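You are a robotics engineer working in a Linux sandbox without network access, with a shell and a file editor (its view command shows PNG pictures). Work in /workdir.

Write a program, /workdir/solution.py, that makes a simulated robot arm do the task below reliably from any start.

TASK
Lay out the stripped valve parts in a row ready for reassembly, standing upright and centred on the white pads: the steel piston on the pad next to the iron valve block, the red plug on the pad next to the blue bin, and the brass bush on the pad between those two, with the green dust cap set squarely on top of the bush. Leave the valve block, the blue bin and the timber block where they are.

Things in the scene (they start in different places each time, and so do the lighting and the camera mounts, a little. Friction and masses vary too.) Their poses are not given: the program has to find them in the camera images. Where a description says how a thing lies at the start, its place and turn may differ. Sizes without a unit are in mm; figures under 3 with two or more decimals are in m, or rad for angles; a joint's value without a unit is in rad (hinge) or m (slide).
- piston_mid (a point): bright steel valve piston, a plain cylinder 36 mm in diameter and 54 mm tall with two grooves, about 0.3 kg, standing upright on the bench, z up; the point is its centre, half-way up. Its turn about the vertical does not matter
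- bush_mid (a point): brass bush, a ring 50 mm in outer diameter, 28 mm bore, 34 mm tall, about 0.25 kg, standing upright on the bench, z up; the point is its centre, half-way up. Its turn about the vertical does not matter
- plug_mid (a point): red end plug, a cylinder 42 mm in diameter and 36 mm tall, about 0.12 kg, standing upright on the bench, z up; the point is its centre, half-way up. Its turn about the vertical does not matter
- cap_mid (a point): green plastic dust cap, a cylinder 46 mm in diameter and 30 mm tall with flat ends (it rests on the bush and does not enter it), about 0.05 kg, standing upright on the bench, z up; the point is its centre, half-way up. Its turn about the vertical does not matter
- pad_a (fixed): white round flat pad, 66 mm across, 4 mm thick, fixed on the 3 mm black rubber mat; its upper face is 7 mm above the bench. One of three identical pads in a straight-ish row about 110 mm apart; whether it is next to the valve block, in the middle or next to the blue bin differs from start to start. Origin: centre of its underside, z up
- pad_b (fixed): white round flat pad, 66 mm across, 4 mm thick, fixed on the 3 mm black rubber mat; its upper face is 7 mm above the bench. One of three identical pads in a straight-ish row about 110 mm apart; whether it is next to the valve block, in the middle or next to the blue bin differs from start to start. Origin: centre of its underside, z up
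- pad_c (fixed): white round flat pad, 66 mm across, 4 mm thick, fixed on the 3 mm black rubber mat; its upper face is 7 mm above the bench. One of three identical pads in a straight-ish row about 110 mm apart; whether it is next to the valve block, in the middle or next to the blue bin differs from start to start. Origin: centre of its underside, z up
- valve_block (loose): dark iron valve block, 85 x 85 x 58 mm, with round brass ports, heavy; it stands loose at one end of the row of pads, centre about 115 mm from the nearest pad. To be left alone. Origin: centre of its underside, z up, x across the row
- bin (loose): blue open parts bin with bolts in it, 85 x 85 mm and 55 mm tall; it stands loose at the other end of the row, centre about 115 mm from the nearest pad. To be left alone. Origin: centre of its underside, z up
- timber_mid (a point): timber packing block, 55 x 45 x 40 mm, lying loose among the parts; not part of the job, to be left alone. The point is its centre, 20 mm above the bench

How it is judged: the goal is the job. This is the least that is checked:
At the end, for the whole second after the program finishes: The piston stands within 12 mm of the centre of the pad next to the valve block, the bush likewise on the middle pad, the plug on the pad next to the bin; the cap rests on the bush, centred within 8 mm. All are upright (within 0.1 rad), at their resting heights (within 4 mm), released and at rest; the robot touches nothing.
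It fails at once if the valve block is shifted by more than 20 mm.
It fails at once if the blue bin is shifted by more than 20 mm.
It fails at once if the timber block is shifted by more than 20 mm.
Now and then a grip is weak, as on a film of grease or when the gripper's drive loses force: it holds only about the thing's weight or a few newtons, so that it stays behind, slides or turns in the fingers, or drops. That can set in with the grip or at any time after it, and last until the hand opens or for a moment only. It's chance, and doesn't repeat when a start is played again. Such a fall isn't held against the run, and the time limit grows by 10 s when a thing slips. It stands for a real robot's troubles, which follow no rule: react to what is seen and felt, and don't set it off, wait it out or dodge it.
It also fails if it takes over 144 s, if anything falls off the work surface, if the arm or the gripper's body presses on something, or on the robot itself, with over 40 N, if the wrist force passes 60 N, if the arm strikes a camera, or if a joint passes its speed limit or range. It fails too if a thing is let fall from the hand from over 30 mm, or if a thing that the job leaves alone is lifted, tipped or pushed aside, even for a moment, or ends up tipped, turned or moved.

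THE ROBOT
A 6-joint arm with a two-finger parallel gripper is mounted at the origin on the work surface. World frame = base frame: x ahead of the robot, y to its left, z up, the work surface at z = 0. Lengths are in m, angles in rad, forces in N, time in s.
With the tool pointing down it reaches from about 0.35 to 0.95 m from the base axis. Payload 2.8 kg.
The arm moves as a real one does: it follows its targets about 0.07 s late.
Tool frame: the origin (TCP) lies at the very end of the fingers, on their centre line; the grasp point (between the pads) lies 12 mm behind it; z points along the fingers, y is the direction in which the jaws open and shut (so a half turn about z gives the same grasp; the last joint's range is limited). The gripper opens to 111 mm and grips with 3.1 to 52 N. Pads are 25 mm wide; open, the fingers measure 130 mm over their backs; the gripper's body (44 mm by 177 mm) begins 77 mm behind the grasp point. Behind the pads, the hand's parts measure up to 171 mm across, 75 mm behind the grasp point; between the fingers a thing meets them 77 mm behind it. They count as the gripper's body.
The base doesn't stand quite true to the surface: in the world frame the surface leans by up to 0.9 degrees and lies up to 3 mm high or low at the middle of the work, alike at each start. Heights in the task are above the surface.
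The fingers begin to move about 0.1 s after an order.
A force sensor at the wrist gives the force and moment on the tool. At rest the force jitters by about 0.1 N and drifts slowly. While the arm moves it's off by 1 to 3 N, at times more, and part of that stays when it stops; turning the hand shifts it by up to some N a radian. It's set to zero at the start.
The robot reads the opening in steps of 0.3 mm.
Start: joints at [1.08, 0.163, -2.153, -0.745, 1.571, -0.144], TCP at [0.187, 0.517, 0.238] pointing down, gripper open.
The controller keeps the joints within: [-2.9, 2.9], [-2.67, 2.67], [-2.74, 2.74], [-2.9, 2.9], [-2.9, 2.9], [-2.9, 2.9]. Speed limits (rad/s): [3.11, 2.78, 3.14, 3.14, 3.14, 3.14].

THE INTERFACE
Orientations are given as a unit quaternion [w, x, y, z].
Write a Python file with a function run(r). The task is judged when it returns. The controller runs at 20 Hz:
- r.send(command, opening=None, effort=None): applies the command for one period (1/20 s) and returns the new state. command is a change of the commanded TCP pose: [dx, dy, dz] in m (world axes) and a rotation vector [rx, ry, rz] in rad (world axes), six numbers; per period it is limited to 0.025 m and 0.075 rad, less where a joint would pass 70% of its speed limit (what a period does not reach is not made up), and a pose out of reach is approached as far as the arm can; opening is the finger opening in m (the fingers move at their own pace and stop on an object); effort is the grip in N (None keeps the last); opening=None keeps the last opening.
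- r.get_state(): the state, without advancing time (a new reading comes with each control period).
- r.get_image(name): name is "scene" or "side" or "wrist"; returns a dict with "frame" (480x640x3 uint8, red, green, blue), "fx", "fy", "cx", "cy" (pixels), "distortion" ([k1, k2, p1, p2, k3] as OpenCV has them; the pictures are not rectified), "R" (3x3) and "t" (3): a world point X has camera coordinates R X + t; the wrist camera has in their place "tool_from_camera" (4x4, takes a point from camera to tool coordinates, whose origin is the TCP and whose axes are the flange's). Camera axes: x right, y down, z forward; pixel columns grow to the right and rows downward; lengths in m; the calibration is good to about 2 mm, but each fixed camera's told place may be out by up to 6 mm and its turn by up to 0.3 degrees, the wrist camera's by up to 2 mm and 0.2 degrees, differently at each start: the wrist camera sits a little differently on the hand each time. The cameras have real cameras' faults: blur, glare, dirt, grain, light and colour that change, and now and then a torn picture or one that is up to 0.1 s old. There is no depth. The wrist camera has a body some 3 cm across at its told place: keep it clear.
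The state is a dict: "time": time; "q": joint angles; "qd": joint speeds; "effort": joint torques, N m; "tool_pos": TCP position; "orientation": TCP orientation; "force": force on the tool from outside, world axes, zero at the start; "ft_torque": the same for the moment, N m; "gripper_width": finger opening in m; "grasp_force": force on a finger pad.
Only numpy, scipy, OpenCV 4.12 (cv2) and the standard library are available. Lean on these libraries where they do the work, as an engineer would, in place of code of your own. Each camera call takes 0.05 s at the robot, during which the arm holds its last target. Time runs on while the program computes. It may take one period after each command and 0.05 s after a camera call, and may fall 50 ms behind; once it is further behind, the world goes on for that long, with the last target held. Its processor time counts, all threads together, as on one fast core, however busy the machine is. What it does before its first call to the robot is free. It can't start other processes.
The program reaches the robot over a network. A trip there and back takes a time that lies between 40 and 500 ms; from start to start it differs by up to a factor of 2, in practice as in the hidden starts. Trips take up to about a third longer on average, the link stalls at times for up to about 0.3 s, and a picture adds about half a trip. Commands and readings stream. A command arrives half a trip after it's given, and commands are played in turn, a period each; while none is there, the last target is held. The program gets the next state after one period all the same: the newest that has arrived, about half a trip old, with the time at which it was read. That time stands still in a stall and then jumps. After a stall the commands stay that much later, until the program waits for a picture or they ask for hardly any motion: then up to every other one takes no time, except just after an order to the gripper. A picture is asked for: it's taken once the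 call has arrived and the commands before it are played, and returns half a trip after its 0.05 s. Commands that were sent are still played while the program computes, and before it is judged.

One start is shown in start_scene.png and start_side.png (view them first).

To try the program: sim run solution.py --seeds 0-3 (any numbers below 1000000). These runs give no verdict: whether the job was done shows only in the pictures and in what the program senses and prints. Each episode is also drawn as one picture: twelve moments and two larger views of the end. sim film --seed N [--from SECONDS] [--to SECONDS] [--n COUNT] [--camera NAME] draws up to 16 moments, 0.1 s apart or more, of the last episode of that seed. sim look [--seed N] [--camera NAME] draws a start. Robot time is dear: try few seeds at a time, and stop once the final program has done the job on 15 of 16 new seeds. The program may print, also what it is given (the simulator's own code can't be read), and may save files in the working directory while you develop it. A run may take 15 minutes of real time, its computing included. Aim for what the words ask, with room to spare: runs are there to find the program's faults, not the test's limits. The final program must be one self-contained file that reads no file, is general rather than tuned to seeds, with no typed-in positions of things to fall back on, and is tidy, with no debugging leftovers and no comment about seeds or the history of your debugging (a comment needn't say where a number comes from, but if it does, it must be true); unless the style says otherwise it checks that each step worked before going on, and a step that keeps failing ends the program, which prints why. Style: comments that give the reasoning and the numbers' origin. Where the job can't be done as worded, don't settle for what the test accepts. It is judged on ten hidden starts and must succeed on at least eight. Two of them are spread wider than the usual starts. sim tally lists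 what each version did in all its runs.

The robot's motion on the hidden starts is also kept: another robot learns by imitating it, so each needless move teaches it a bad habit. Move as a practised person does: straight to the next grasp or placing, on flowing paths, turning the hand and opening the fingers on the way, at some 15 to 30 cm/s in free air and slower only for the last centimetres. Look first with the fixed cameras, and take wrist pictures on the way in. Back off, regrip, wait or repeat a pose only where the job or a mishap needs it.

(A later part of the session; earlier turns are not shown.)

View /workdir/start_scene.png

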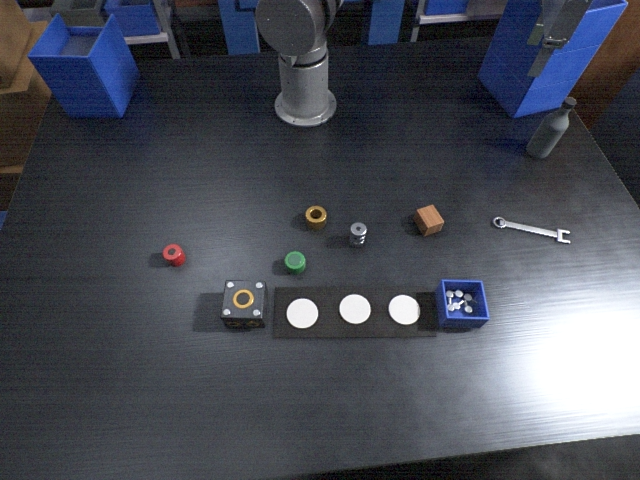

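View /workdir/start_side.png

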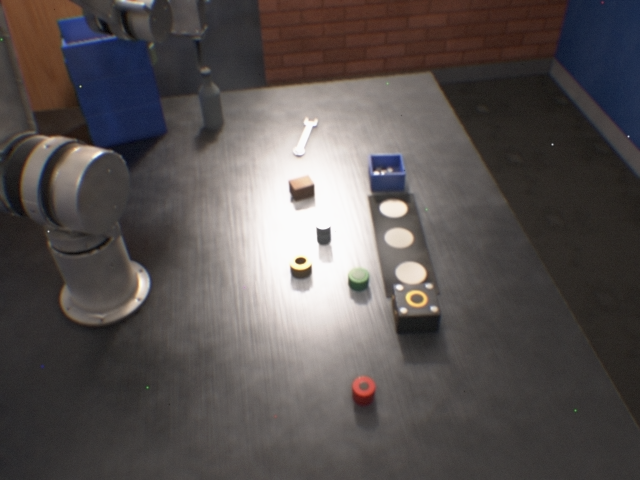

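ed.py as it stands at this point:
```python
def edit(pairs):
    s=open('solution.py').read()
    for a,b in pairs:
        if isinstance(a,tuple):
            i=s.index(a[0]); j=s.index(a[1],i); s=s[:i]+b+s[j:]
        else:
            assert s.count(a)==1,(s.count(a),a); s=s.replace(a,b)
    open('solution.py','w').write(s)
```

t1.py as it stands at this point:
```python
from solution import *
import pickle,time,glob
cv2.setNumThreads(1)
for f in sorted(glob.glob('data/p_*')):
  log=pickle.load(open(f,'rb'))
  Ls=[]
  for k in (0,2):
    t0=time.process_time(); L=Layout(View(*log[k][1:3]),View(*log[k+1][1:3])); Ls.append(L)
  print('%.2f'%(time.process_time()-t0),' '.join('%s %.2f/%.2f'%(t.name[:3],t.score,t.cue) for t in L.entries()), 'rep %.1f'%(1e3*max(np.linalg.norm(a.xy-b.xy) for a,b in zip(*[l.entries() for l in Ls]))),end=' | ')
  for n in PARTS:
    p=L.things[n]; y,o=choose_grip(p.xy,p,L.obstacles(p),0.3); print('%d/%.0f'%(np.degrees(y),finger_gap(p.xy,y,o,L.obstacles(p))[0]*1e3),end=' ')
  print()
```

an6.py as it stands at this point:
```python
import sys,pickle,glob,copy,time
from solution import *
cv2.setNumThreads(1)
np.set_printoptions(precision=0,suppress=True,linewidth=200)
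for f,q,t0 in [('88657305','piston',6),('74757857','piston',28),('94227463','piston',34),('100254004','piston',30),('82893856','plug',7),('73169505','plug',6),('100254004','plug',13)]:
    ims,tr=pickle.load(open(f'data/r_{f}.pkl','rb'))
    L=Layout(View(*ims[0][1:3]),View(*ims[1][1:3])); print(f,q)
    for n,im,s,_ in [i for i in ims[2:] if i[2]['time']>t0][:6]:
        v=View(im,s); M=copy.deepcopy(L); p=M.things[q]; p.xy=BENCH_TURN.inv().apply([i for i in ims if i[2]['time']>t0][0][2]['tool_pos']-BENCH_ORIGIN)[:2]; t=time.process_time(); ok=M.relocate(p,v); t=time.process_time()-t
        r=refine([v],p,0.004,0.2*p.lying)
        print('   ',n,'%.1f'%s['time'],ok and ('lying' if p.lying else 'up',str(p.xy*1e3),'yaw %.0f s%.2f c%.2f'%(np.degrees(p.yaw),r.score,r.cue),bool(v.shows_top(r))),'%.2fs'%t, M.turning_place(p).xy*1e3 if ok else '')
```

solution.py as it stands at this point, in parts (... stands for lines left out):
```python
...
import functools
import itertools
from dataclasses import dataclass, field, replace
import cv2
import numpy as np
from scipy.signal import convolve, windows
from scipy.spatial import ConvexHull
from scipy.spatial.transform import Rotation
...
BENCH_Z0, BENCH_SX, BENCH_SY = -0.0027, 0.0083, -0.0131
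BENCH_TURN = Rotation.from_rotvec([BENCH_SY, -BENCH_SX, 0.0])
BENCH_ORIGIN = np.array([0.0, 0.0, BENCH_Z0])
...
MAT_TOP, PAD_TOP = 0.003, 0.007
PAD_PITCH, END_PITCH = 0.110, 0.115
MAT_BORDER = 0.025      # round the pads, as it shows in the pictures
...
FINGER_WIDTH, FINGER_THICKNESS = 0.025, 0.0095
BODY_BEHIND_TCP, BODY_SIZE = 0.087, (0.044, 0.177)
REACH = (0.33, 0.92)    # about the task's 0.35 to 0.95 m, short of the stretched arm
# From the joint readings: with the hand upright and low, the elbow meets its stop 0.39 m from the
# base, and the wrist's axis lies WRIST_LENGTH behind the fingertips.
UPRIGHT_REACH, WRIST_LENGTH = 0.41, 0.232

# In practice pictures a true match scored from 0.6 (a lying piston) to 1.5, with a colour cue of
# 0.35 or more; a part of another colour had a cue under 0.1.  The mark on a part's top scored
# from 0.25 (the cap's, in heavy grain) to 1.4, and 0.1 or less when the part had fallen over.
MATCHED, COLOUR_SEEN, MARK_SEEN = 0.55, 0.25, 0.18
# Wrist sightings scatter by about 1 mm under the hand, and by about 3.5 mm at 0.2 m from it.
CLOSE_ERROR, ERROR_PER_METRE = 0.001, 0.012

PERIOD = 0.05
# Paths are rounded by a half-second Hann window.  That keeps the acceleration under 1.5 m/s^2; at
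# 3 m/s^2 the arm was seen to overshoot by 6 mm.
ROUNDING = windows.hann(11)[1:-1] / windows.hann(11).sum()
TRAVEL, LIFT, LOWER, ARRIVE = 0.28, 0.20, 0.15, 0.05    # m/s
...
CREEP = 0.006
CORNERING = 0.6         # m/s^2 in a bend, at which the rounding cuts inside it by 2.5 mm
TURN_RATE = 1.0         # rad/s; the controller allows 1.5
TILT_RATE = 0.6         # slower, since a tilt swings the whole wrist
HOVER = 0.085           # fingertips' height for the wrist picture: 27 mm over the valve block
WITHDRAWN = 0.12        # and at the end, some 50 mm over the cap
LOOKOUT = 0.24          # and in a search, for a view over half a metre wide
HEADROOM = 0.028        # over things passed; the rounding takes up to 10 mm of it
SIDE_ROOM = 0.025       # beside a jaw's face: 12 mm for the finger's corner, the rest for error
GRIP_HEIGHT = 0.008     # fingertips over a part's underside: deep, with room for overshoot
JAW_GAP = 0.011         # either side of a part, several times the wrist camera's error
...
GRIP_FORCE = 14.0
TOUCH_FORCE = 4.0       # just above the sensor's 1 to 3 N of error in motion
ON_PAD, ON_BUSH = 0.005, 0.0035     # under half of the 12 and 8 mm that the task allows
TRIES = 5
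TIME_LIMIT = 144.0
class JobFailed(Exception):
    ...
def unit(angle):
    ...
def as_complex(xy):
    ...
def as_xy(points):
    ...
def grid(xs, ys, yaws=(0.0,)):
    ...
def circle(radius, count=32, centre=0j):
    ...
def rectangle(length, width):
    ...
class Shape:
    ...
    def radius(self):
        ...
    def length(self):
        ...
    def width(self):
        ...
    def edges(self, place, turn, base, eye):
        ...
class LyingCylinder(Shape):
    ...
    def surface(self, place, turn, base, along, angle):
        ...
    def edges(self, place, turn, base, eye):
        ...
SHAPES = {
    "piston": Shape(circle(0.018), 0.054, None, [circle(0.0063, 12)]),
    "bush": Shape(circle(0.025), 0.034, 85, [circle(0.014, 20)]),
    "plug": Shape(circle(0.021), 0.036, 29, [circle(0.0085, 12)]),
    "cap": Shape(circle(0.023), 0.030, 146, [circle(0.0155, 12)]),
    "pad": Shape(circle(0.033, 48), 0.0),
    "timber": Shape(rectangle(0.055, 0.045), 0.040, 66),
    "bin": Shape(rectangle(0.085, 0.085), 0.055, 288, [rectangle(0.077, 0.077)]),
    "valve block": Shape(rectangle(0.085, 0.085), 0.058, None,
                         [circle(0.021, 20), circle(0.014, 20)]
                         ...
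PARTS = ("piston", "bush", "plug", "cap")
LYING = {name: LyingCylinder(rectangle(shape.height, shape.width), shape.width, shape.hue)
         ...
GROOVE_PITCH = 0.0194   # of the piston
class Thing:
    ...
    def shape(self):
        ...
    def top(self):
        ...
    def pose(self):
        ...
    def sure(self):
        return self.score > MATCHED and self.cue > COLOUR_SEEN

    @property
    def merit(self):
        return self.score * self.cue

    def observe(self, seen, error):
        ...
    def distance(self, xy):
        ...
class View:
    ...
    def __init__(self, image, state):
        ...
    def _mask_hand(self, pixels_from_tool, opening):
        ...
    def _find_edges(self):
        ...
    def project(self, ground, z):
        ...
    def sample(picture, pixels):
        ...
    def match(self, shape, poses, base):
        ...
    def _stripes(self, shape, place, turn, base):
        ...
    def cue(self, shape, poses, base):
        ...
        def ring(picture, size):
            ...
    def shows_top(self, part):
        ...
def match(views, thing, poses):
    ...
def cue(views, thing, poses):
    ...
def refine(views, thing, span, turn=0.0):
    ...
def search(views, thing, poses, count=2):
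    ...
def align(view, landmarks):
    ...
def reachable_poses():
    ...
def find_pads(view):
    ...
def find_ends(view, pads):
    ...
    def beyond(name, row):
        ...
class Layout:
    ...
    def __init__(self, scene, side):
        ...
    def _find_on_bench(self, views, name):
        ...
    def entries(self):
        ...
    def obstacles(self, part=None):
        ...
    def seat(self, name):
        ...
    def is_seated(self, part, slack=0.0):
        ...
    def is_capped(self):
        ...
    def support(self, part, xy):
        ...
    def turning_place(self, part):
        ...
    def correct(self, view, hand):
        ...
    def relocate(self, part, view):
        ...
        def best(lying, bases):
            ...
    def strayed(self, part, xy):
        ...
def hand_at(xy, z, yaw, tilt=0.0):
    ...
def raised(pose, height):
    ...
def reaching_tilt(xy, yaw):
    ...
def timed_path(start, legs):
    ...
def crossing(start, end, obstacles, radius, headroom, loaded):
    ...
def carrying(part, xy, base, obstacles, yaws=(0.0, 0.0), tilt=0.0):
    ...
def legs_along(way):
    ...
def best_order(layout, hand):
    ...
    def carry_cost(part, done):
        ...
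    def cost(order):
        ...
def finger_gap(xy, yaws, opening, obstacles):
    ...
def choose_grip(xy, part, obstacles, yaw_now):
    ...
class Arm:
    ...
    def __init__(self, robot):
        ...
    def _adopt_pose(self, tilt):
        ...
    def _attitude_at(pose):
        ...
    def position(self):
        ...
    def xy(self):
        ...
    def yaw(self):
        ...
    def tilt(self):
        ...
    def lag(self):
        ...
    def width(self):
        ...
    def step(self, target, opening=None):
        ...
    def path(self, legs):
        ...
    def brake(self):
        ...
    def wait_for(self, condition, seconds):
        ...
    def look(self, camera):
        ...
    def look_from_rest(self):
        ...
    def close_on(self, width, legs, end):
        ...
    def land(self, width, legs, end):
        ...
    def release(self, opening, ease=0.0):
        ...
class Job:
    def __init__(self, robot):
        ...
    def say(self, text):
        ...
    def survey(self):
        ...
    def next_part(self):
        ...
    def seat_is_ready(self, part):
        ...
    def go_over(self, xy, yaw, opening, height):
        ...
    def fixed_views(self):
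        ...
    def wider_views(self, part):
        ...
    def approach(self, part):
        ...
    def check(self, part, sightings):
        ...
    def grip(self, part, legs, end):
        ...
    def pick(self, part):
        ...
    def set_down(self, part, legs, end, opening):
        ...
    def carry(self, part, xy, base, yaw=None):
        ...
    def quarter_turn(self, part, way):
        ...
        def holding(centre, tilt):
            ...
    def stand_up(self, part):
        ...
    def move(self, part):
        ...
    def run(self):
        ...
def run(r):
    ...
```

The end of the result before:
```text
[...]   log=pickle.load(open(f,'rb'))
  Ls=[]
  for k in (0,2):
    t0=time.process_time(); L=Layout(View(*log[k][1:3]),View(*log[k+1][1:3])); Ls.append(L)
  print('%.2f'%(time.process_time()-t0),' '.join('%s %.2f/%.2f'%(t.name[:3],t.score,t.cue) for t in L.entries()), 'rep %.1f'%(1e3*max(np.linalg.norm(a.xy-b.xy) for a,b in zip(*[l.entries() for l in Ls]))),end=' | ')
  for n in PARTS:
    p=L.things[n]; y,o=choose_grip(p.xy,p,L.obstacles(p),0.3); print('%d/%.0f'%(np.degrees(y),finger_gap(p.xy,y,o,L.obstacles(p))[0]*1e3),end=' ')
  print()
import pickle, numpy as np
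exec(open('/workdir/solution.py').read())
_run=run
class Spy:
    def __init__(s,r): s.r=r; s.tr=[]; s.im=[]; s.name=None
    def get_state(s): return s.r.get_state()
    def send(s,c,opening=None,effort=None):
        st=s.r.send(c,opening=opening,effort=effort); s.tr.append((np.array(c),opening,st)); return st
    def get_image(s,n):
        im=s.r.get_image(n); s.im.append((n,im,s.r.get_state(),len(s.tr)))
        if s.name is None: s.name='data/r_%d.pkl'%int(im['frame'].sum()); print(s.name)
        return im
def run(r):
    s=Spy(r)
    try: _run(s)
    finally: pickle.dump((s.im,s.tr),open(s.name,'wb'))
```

```bash
cd /workdir && ls data/r_* | wc -l; cat > an9.py <<'E'
import pickle,glob,sys
from solution import *
from multiprocessing import Pool
def one(f):
    cv2.setNumThreads(1)
    try:
        ims,tr=pickle.load(open(f,'rb'))
        L=Layout(View(*ims[0][1:3]),View(*ims[1][1:3]))
    except Exception as e: return [('err',f,str(e))]
    out=[('survey',f,n,t.score,t.cue) for n,t in L.things.items()]
    w=[i for i in ims if i[0]=='wrist']
    if not w: return out
    v=View(*w[0][1:3])
    for n in PARTS:
        t=L.things[n]
        if v.match(t.shape,t.pose,0)[1][0]>0.7:
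            s=refine([v],t,0.022); out.append(('true',f,n,s.score,s.cue,bool(v.shows_top(s))))
            for m in PARTS:
                if m!=n:
                    s2=refine([v],Thing(m,s.xy),0.022); out.append(('wrong',f,m+' at '+n,s2.score,s2.cue,bool(v.shows_top(s2))))
        for p in L.pads:
            t=Thing(n,p.xy,base=PAD_TOP)
            if v.match(t.shape,t.pose,PAD_TOP)[1][0]>0.7:
                s=refine([v],t,0.022); out.append(('pad',f,n,s.score,s.cue,bool(v.shows_top(s))))
    return out
if __name__=='__main__':
    R=sum(Pool(8).map(one,sorted(glob.glob('data/r_*'))),[])
    for k in sorted({(r[0],r[2]) for r in R if r[0]!='err'}):
        a=np.array([r[3:] for r in R if (r[0],r[2])==k],float)
        print(k,len(a),'score',np.percentile(a[:,0],[0,10,50,100]).round(2),'cue',np.percentile(a[:,1],[0,10,50,100]).round(2),a[:,2].mean().round(2) if a.shape[1]>2 else '')
    print([r for r in R if r[0]=='err'])
E
python an9.py
```

```text
22
('pad', 'bush') 12 score [0.25 0.25 0.31 0.43] cue [0.01 0.02 0.15 0.31] 0.33
('pad', 'cap') 12 score [0.28 0.29 0.35 0.49] cue [0.   0.   0.01 0.03] 0.17
('pad', 'piston') 9 score [0.18 0.19 0.29 0.39] cue [0.   0.01 0.01 0.37] 0.33
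('pad', 'plug') 12 score [0.22 0.22 0.32 0.41] cue [0.   0.   0.   0.05] 0.08
('survey', 'bin') 22 score [0.75 0.78 0.9  0.96] cue [0.44 0.57 0.68 0.92] 
('survey', 'bush') 22 score [0.9  0.99 1.06 1.15] cue [0.53 0.69 0.84 0.94] 
('survey', 'cap') 22 score [0.77 0.85 0.96 1.03] cue [0.54 0.69 0.89 0.97] 
('survey', 'piston') 22 score [0.66 0.84 0.97 1.09] cue [0.66 0.71 0.82 0.94] 
('survey', 'plug') 22 score [0.87 0.96 1.04 1.17] cue [0.7  0.72 0.94 0.98] 
('survey', 'timber') 22 score [0.78 0.84 0.89 1.03] cue [0.56 0.65 0.78 0.9 ] 
('survey', 'valve block') 22 score [0.76 0.86 0.97 1.08] cue [0.47 0.74 0.9  0.96] 
('true', 'bush') 10 score [0.89 0.98 1.1  1.21] cue [0.64 0.67 0.9  0.95] 1.0
('true', 'cap') 6 score [0.88 0.98 1.1  1.23] cue [0.61 0.75 0.91 0.96] 1.0
('true', 'piston') 11 score [0.73 0.74 0.96 1.11] cue [0.37 0.52 0.69 0.9 ] 1.0
('true', 'plug') 10 score [1.09 1.11 1.23 1.29] cue [0.92 0.93 0.98 0.99] 1.0
('wrong', 'bush at cap') 6 score [0.47 0.5  0.54 0.58] cue [0.01 0.01 0.01 0.01] 1.0
('wrong', 'bush at piston') 11 score [0.34 0.36 0.43 0.51] cue [0.   0.   0.02 0.06] 1.0
('wrong', 'bush at plug') 10 score [0.36 0.44 0.49 0.54] cue [0.01 0.01 0.01 0.01] 1.0
('wrong', 'cap at bush') 10 score [0.67 0.69 0.76 0.84] cue [0.   0.   0.01 0.03] 1.0
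('wrong', 'cap at piston') 11 score [0.41 0.43 0.5  0.61] cue [0.   0.   0.02 0.09] 1.0
('wrong', 'cap at plug') 10 score [0.49 0.56 0.63 0.73] cue [0. 0. 0. 0.] 0.1
('wrong', 'piston at bush') 10 score [0.38 0.42 0.56 0.64] cue [0.03 0.07 0.21 0.27] 1.0
('wrong', 'piston at cap') 6 score [0.4  0.43 0.46 0.54] cue [0.02 0.03 0.04 0.09] 0.17
('wrong', 'piston at plug') 10 score [0.52 0.62 0.72 0.79] cue [0.01 0.01 0.01 0.2 ] 1.0
('wrong', 'plug at bush') 10 score [0.54 0.57 0.62 0.65] cue [0.01 0.01 0.03 0.04] 1.0
('wrong', 'plug at cap') 6 score [0.67 0.71 0.78 0.91] cue [0. 0. 0. 0.] 0.0
('wrong', 'plug at piston') 11 score [0.45 0.46 0.61 0.69] cue [0.   0.   0.   0.01] 1.0
[]
```

```bash
cd /workdir && cp solution.py v14.py && cat > e.py <<'E'
from ed import edit
edit([
(("# In practice pictures a true match scored","# Wrist sightings scatter"),
'''# In practice pictures a true match scored from 0.6 (a lying piston) to 1.5, mostly with a colour
# cue of 0.35 or more, though glare can bleach that down to 0.13.  One part taken for another
# scored up to 0.91, mostly with a cue under 0.1.  The mark on a part's top scored from 0.25 (the
# cap's, in heavy grain) to 1.4, and 0.1 or less when the part had fallen over.
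MATCHED, CRISP, COLOUR_SEEN, MARK_SEEN = 0.55, (0.8, 1.05), 0.25, 0.18
'''),
('''        return self.score > MATCHED and self.cue > COLOUR_SEEN

    @property
    def merit(self):
        return self.score * self.cue
''','''        """The crisper the outline, the less colour it takes to believe it."""
        return self.score > MATCHED and self.cue >= np.interp(self.score, CRISP, (COLOUR_SEEN, 0))

    @property
    def merit(self):
        """For ranking sightings: the sure ones lead, however pale."""
        return self.sure + self.score * self.cue
'''),
])
E
python e.py; sed -n 34,44p solution.py
cat > an10.py <<'E'
import sys,pickle,copy
from solution import *
np.set_printoptions(precision=0,suppress=True)
ims,tr=pickle.load(open('data/r_97805438.pkl','rb'))
L=Layout(View(*ims[0][1:3]),View(*ims[1][1:3]))
for n,im,s,_ in ims[2:9]:
    v=View(im,s); h=BENCH_TURN.inv().apply(s['tool_pos']-BENCH_ORIGIN)[:2]
    M=copy.deepcopy(L); p=M.things['bush']
    S=M.correct(v,h) if n=='wrist' else {}
    print(n,'%.1f'%s['time'],[(t.name,round(x.score,2),round(x.cue,2)) for t,x in S.items()])
    print('   relocate',M.relocate(p,v),p.lying,p.xy*1e3,L.things['bush'].xy*1e3)
E
python an10.py; python t1.py; python an6.py 2>&1 | tail -50
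```

```text
BODY_BEHIND_TCP, BODY_SIZE = 0.087, (0.044, 0.177)
REACH = (0.33, 0.92)    # about the task's 0.35 to 0.95 m, short of the stretched arm
# From the joint readings: with the hand upright and low, the elbow meets its stop 0.39 m from the
# base, and the wrist's axis lies WRIST_LENGTH behind the fingertips.
UPRIGHT_REACH, WRIST_LENGTH = 0.41, 0.232

# In practice pictures a true match scored from 0.6 (a lying piston) to 1.5, mostly with a colour
# cue of 0.35 or more, though glare can bleach that down to 0.13.  One part taken for another
# scored up to 0.91, mostly with a cue under 0.1.  The mark on a part's top scored from 0.25 (the
# cap's, in heavy grain) to 1.4, and 0.1 or less when the part had fallen over.
MATCHED, CRISP, COLOUR_SEEN, MARK_SEEN = 0.55, (0.8, 1.05), 0.25, 0.18
wrist 2.8 [('piston', np.float64(1.04), np.float32(0.37)), ('bush', np.float64(0.99), np.float64(0.67))]
   relocate True False [481. 112.] [481. 107.]
wrist 9.3 [('pad', np.float64(1.07), np.float32(0.59)), ('bush', np.float64(1.06), np.float64(0.61)), ('plug', np.float64(1.13), np.float64(0.77)), ('cap', np.float64(1.02), np.float64(0.8))]
   relocate True False [478. 111.] [481. 107.]
wrist 15.1 [('pad', np.float64(1.0), np.float32(0.86)), ('bush', np.float64(1.18), np.float64(0.18)), ('cap', np.float64(1.12), np.float64(0.81))]
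   relocate True False [479. 111.] [481. 107.]
wrist 16.2 [('bush', np.float64(1.22), np.float64(0.19)), ('cap', np.float64(1.11), np.float64(0.77))]
   relocate True False [480. 111.] [481. 107.]
wrist 16.6 [('bush', np.float64(1.22), np.float64(0.2)), ('cap', np.float64(1.13), np.float64(0.81))]
   relocate True False [480. 111.] [481. 107.]
scene 16.9 []
   relocate True False [483. 106.] [481. 107.]
wrist 17.7 [('bush', np.float64(1.23), np.float64(0.16)), ('cap', np.float64(1.15), np.float64(0.76))]
   relocate True False [480. 111.] [481. 107.]
0.76 pad 1.46/0.97 pad 1.41/0.99 pad 1.44/0.99 val 0.91/0.72 bin 0.92/0.87 cap 1.03/0.91 plu 1.15/0.94 bus 1.10/0.84 tim 0.96/0.66 pis 1.04/0.85 rep 0.3 | 17/54 17/45 17/17 17/18 
0.76 pad 1.48/0.99 pad 1.51/0.99 pad 1.50/0.98 val 0.96/0.85 bin 0.87/0.72 cap 0.95/0.91 plu 1.11/0.96 bus 0.99/0.87 tim 0.94/0.90 pis 0.84/0.80 rep 1.4 | 17/19 17/85 17/20 17/31 
0.72 pad 1.53/0.98 pad 1.52/0.98 pad 1.50/0.98 val 0.85/0.93 bin 0.89/0.69 cap 1.03/0.90 plu 1.14/0.97 bus 1.00/0.91 tim 1.04/0.89 pis 0.82/0.84 rep 0.2 | 17/98 17/202 17/35 20/13 
0.69 pad 1.48/0.99 pad 1.43/0.99 pad 1.44/0.99 val 1.01/0.82 bin 0.95/0.89 cap 0.77/0.53 plu 0.99/0.75 bus 1.04/0.74 tim 0.86/0.79 pis 1.06/0.72 rep 0.3 | 17/13 17/17 17/28 17/16 
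0.77 pad 1.14/0.97 pad 1.20/0.97 pad 1.15/0.97 val 0.73/0.48 bin 0.76/0.78 cap 0.91/0.87 plu 0.96/0.93 bus 1.05/0.54 tim 0.85/0.68 pis 0.88/0.79 rep 2.4 | 17/50 17/53 17/63 17/50 
0.73 pad 1.28/0.99 pad 1.29/0.98 pad 1.33/0.99 val 0.83/0.62 bin 0.79/0.94 cap 0.99/0.95 plu 0.93/0.87 bus 1.04/0.69 tim 0.86/0.84 pis 0.82/0.83 rep 0.8 | 17/108 17/49 17/63 17/159 
0.73 pad 1.43/0.99 pad 1.39/0.98 pad 1.43/0.99 val 1.00/0.91 bin 0.91/0.64 cap 0.97/0.91 plu 1.18/0.95 bus 1.13/0.90 tim 1.02/0.76 pis 0.96/0.78 rep 0.3 | 17/50 17/52 17/47 17/17 
0.75 pad 1.43/0.93 pad 1.42/0.83 pad 1.38/0.80 val 1.00/0.91 bin 0.93/0.57 cap 0.99/0.84 plu 1.10/0.94 bus 1.08/0.86 tim 0.83/0.78 pis 0.93/0.77 rep 0.5 | 17/46 17/50 17/55 17/68 
0.75 pad 1.44/0.97 pad 1.43/0.96 pad 1.40/0.98 val 1.01/0.96 bin 0.91/0.46 cap 0.96/0.90 plu 1.02/0.94 bus 1.12/0.75 tim 0.86/0.63 pis 1.00/0.84 rep 0.4 | 17/33 17/40 17/20 17/93 
0.75 pad 1.53/0.96 pad 1.55/0.99 pad 1.53/0.99 val 1.00/0.87 bin 0.92/0.73 cap 1.03/0.89 plu 0.98/0.73 bus 0.92/0.77 tim 0.87/0.73 pis 1.01/0.66 rep 0.0 | 17/18 17/15 17/16 17/19 
0.71 pad 1.53/0.99 pad 1.52/0.99 pad 1.51/0.97 val 1.01/0.95 bin 0.91/0.58 cap 0.97/0.88 plu 1.00/0.72 bus 1.00/0.79 tim 0.96/0.80 pis 1.04/0.76 rep 0.4 | 17/63 17/78 17/18 17/68 
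0.74 pad 1.53/1.00 pad 1.54/0.99 pad 1.51/0.99 val 0.96/0.90 bin 0.95/0.68 cap 0.85/0.76 plu 1.02/0.78 bus 1.10/0.90 tim 0.88/0.68 pis 0.96/0.91 rep 0.2 | 17/38 17/44 17/50 17/50 
0.68 pad 1.54/0.99 pad 1.54/0.99 pad 1.51/0.99 val 0.96/0.91 bin 0.90/0.75 cap 0.91/0.76 plu 0.96/0.70 bus 1.14/0.86 tim 0.87/0.56 pis 1.05/0.79 rep 0.1 | 17/31 17/48 17/64 17/12 
0.67 pad 1.52/1.00 pad 1.50/1.00 pad 1.50/0.99 val 1.04/0.90 bin 0.90/0.65 cap 0.96/0.88 plu 1.10/0.96 bus 1.15/0.91 tim 0.93/0.85 pis 1.01/0.82 rep 0.0 | 17/25 17/22 17/50 17/22 
0.65 pad 1.52/0.99 pad 1.50/0.99 pad 1.49/0.99 val 0.97/0.96 bin 0.94/0.62 cap 1.03/0.94 plu 0.94/0.86 bus 1.14/0.91 tim 0.89/0.71 pis 1.01/0.86 rep 0.4 | 17/42 17/84 17/60 17/40 
0.66 pad 1.53/0.97 pad 1.55/0.97 pad 1.54/0.97 val 0.90/0.87 bin 0.85/0.54 cap 0.90/0.67 plu 1.05/0.88 bus 1.02/0.61 tim 0.89/0.65 pis 0.93/0.85 rep 0.1 | 17/89 17/27 17/67 17/69 
0.69 pad 1.50/0.95 pad 1.52/0.94 pad 1.49/0.97 val 0.94/0.92 bin 0.95/0.90 cap 0.93/0.88 plu 1.15/0.98 bus 1.10/0.91 tim 1.01/0.87 pis 0.97/0.93 rep 0.0 | 17/57 17/53 17/53 17/136 
0.72 pad 1.48/0.99 pad 1.48/0.99 pad 1.51/0.99 val 0.96/0.86 bin 0.96/0.92 cap 0.85/0.66 plu 1.00/0.84 bus 1.10/0.96 tim 0.92/0.88 pis 0.82/0.89 rep 0.7 | 17/92 17/14 17/94 17/96 
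0.79 pad 1.49/0.99 pad 1.50/0.99 pad 1.47/0.99 val 1.02/0.81 bin 0.87/0.81 cap 0.95/0.84 plu 0.95/0.71 bus 1.03/0.83 tim 0.88/0.81 pis 1.08/0.70 rep 0.3 | 17/31 17/161 17/75 17/31 
0.73 pad 1.48/0.99 pad 1.50/0.99 pad 1.48/1.00 val 0.97/0.86 bin 0.77/0.65 cap 0.94/0.92 plu 1.11/0.97 bus 1.03/0.92 tim 0.81/0.86 pis 0.94/0.83 rep 0.3 | 17/42 17/79 17/87 -5/12 
88657305 piston
    wrist 7.1 False 0.52s 
    wrist 7.7 False 0.49s 
    scene 8.1 ('up', '[696. 132.]', 'yaw 0 s0.69 c0.35', True) 0.09s [840.   0.]
    side 8.6 ('lying', '[524.  72.]', 'yaw 11 s0.58 c0.88', False) 0.40s [ 725. -147.]
    wrist 9.9 ('lying', '[528.  83.]', 'yaw 15 s0.76 c0.85', False) 0.48s [ 725. -147.]
    wrist 10.9 ('lying', '[528.  83.]', 'yaw 14 s0.74 c0.84', False) 0.57s [ 725. -147.]
74757857 piston
    wrist 29.1 ('lying', '[490. -74.]', 'yaw 71 s0.82 c0.69', False) 0.52s [ 732. -111.]
    wrist 29.4 ('lying', '[490. -74.]', 'yaw 70 s0.84 c0.68', False) 0.57s [ 732. -111.]
    scene 29.7 ('up', '[ 579. -192.]', 'yaw 0 s0.62 c0.38', True) 0.09s [ 726. -225.]
    side 29.9 False 0.49s 
    wrist 32.1 ('lying', '[490. -73.]', 'yaw 71 s0.85 c0.83', False) 0.40s [ 732. -111.]
    scene 32.4 ('up', '[ 579. -192.]', 'yaw 0 s0.61 c0.37', True) 0.08s [ 726. -225.]
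94227463 piston
    wrist 35.1 ('lying', '[ 460. -135.]', 'yaw 284 s0.71 c0.56', False) 0.45s [ 756. -193.]
    wrist 35.4 ('lying', '[ 455. -135.]', 'yaw 276 s0.70 c0.46', False) 0.41s [ 756. -193.]
    scene 35.6 ('lying', '[ 449. -135.]', 'yaw 286 s0.77 c0.91', False) 0.39s [ 756. -193.]
    side 35.9 ('lying', '[ 455. -137.]', 'yaw 285 s0.67 c0.89', False) 0.37s [ 756. -193.]
    wrist 37.5 ('lying', '[ 448. -135.]', 'yaw 287 s0.68 c0.89', False) 0.39s [ 756. -193.]
    scene 37.8 ('lying', '[ 449. -135.]', 'yaw 286 s0.77 c0.90', False) 0.36s [ 756. -193.]
100254004 piston
    wrist 31.1 ('lying', '[552. 178.]', 'yaw 11 s0.65 c0.93', False) 0.53s [740.   0.]
    wrist 31.4 ('lying', '[549. 199.]', 'yaw 9 s0.65 c0.93', False) 0.55s [740.   0.]
    scene 31.8 ('up', '[678. 237.]', 'yaw 0 s0.63 c0.35', True) 0.09s [836.  84.]
    side 32.0 ('lying', '[537. 232.]', 'yaw -1 s0.62 c0.90', False) 0.43s [740.   0.]
    wrist 33.6 ('lying', '[538. 271.]', 'yaw 8 s0.78 c0.92', False) 0.45s [740.   0.]
    scene 33.9 ('up', '[678. 237.]', 'yaw 0 s0.64 c0.34', True) 0.10s [836.  84.]
82893856 plug
    wrist 7.3 ('lying', '[779.  92.]', 'yaw 344 s0.81 c0.99', False) 0.30s [840.   0.]
    wrist 7.6 ('lying', '[824.  81.]', 'yaw 74 s1.04 c0.99', False) 0.32s [840.   0.]
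    scene 7.9 ('lying', '[867.  64.]', 'yaw 73 s1.13 c0.98', False) 0.27s [840.   0.]
    wrist 9.4 False 0.30s 
    wrist 9.7 False 0.30s 
    scene 10.0 False 0.26s 
73169505 plug
    wrist 7.2 ('lying', '[559. 162.]', 'yaw 322 s0.88 c0.59', False) 0.35s [796.  80.]
    wrist 7.5 ('lying', '[559. 162.]', 'yaw 323 s0.90 c0.60', False) 0.31s [796.  80.]
    scene 7.8 False 0.26s 
    side 8.1 ('lying', '[571. 162.]', 'yaw 286 s0.62 c0.45', False) 0.25s [796.  80.]
    wrist 9.5 ('lying', '[560. 161.]', 'yaw 325 s1.07 c0.96', False) 0.29s [796.  80.]
    scene 9.8 ('lying', '[561. 165.]', 'yaw 324 s1.01 c0.97', False) 0.28s [796.  80.]
100254004 plug
    wrist 13.4 ('up', '[556. -39.]', 'yaw 0 s0.73 c0.85', False) 0.30s [739. -37.]
    wrist 14.8 ('up', '[557. -38.]', 'yaw 0 s0.75 c0.96', False) 0.28s [739. -37.]
    wrist 20.7 False 0.27s 
    scene 21.1 ('up', '[585. -68.]', 'yaw 0 s0.82 c0.98', False) 0.24s [739. -37.]
    wrist 27.0 ('up', '[591. -70.]', 'yaw 0 s0.86 c0.95', False) 0.29s [739. -37.]
    scene 27.2 ('up', '[585. -67.]', 'yaw 0 s0.73 c0.98', False) 0.26s [739. -37.]
```

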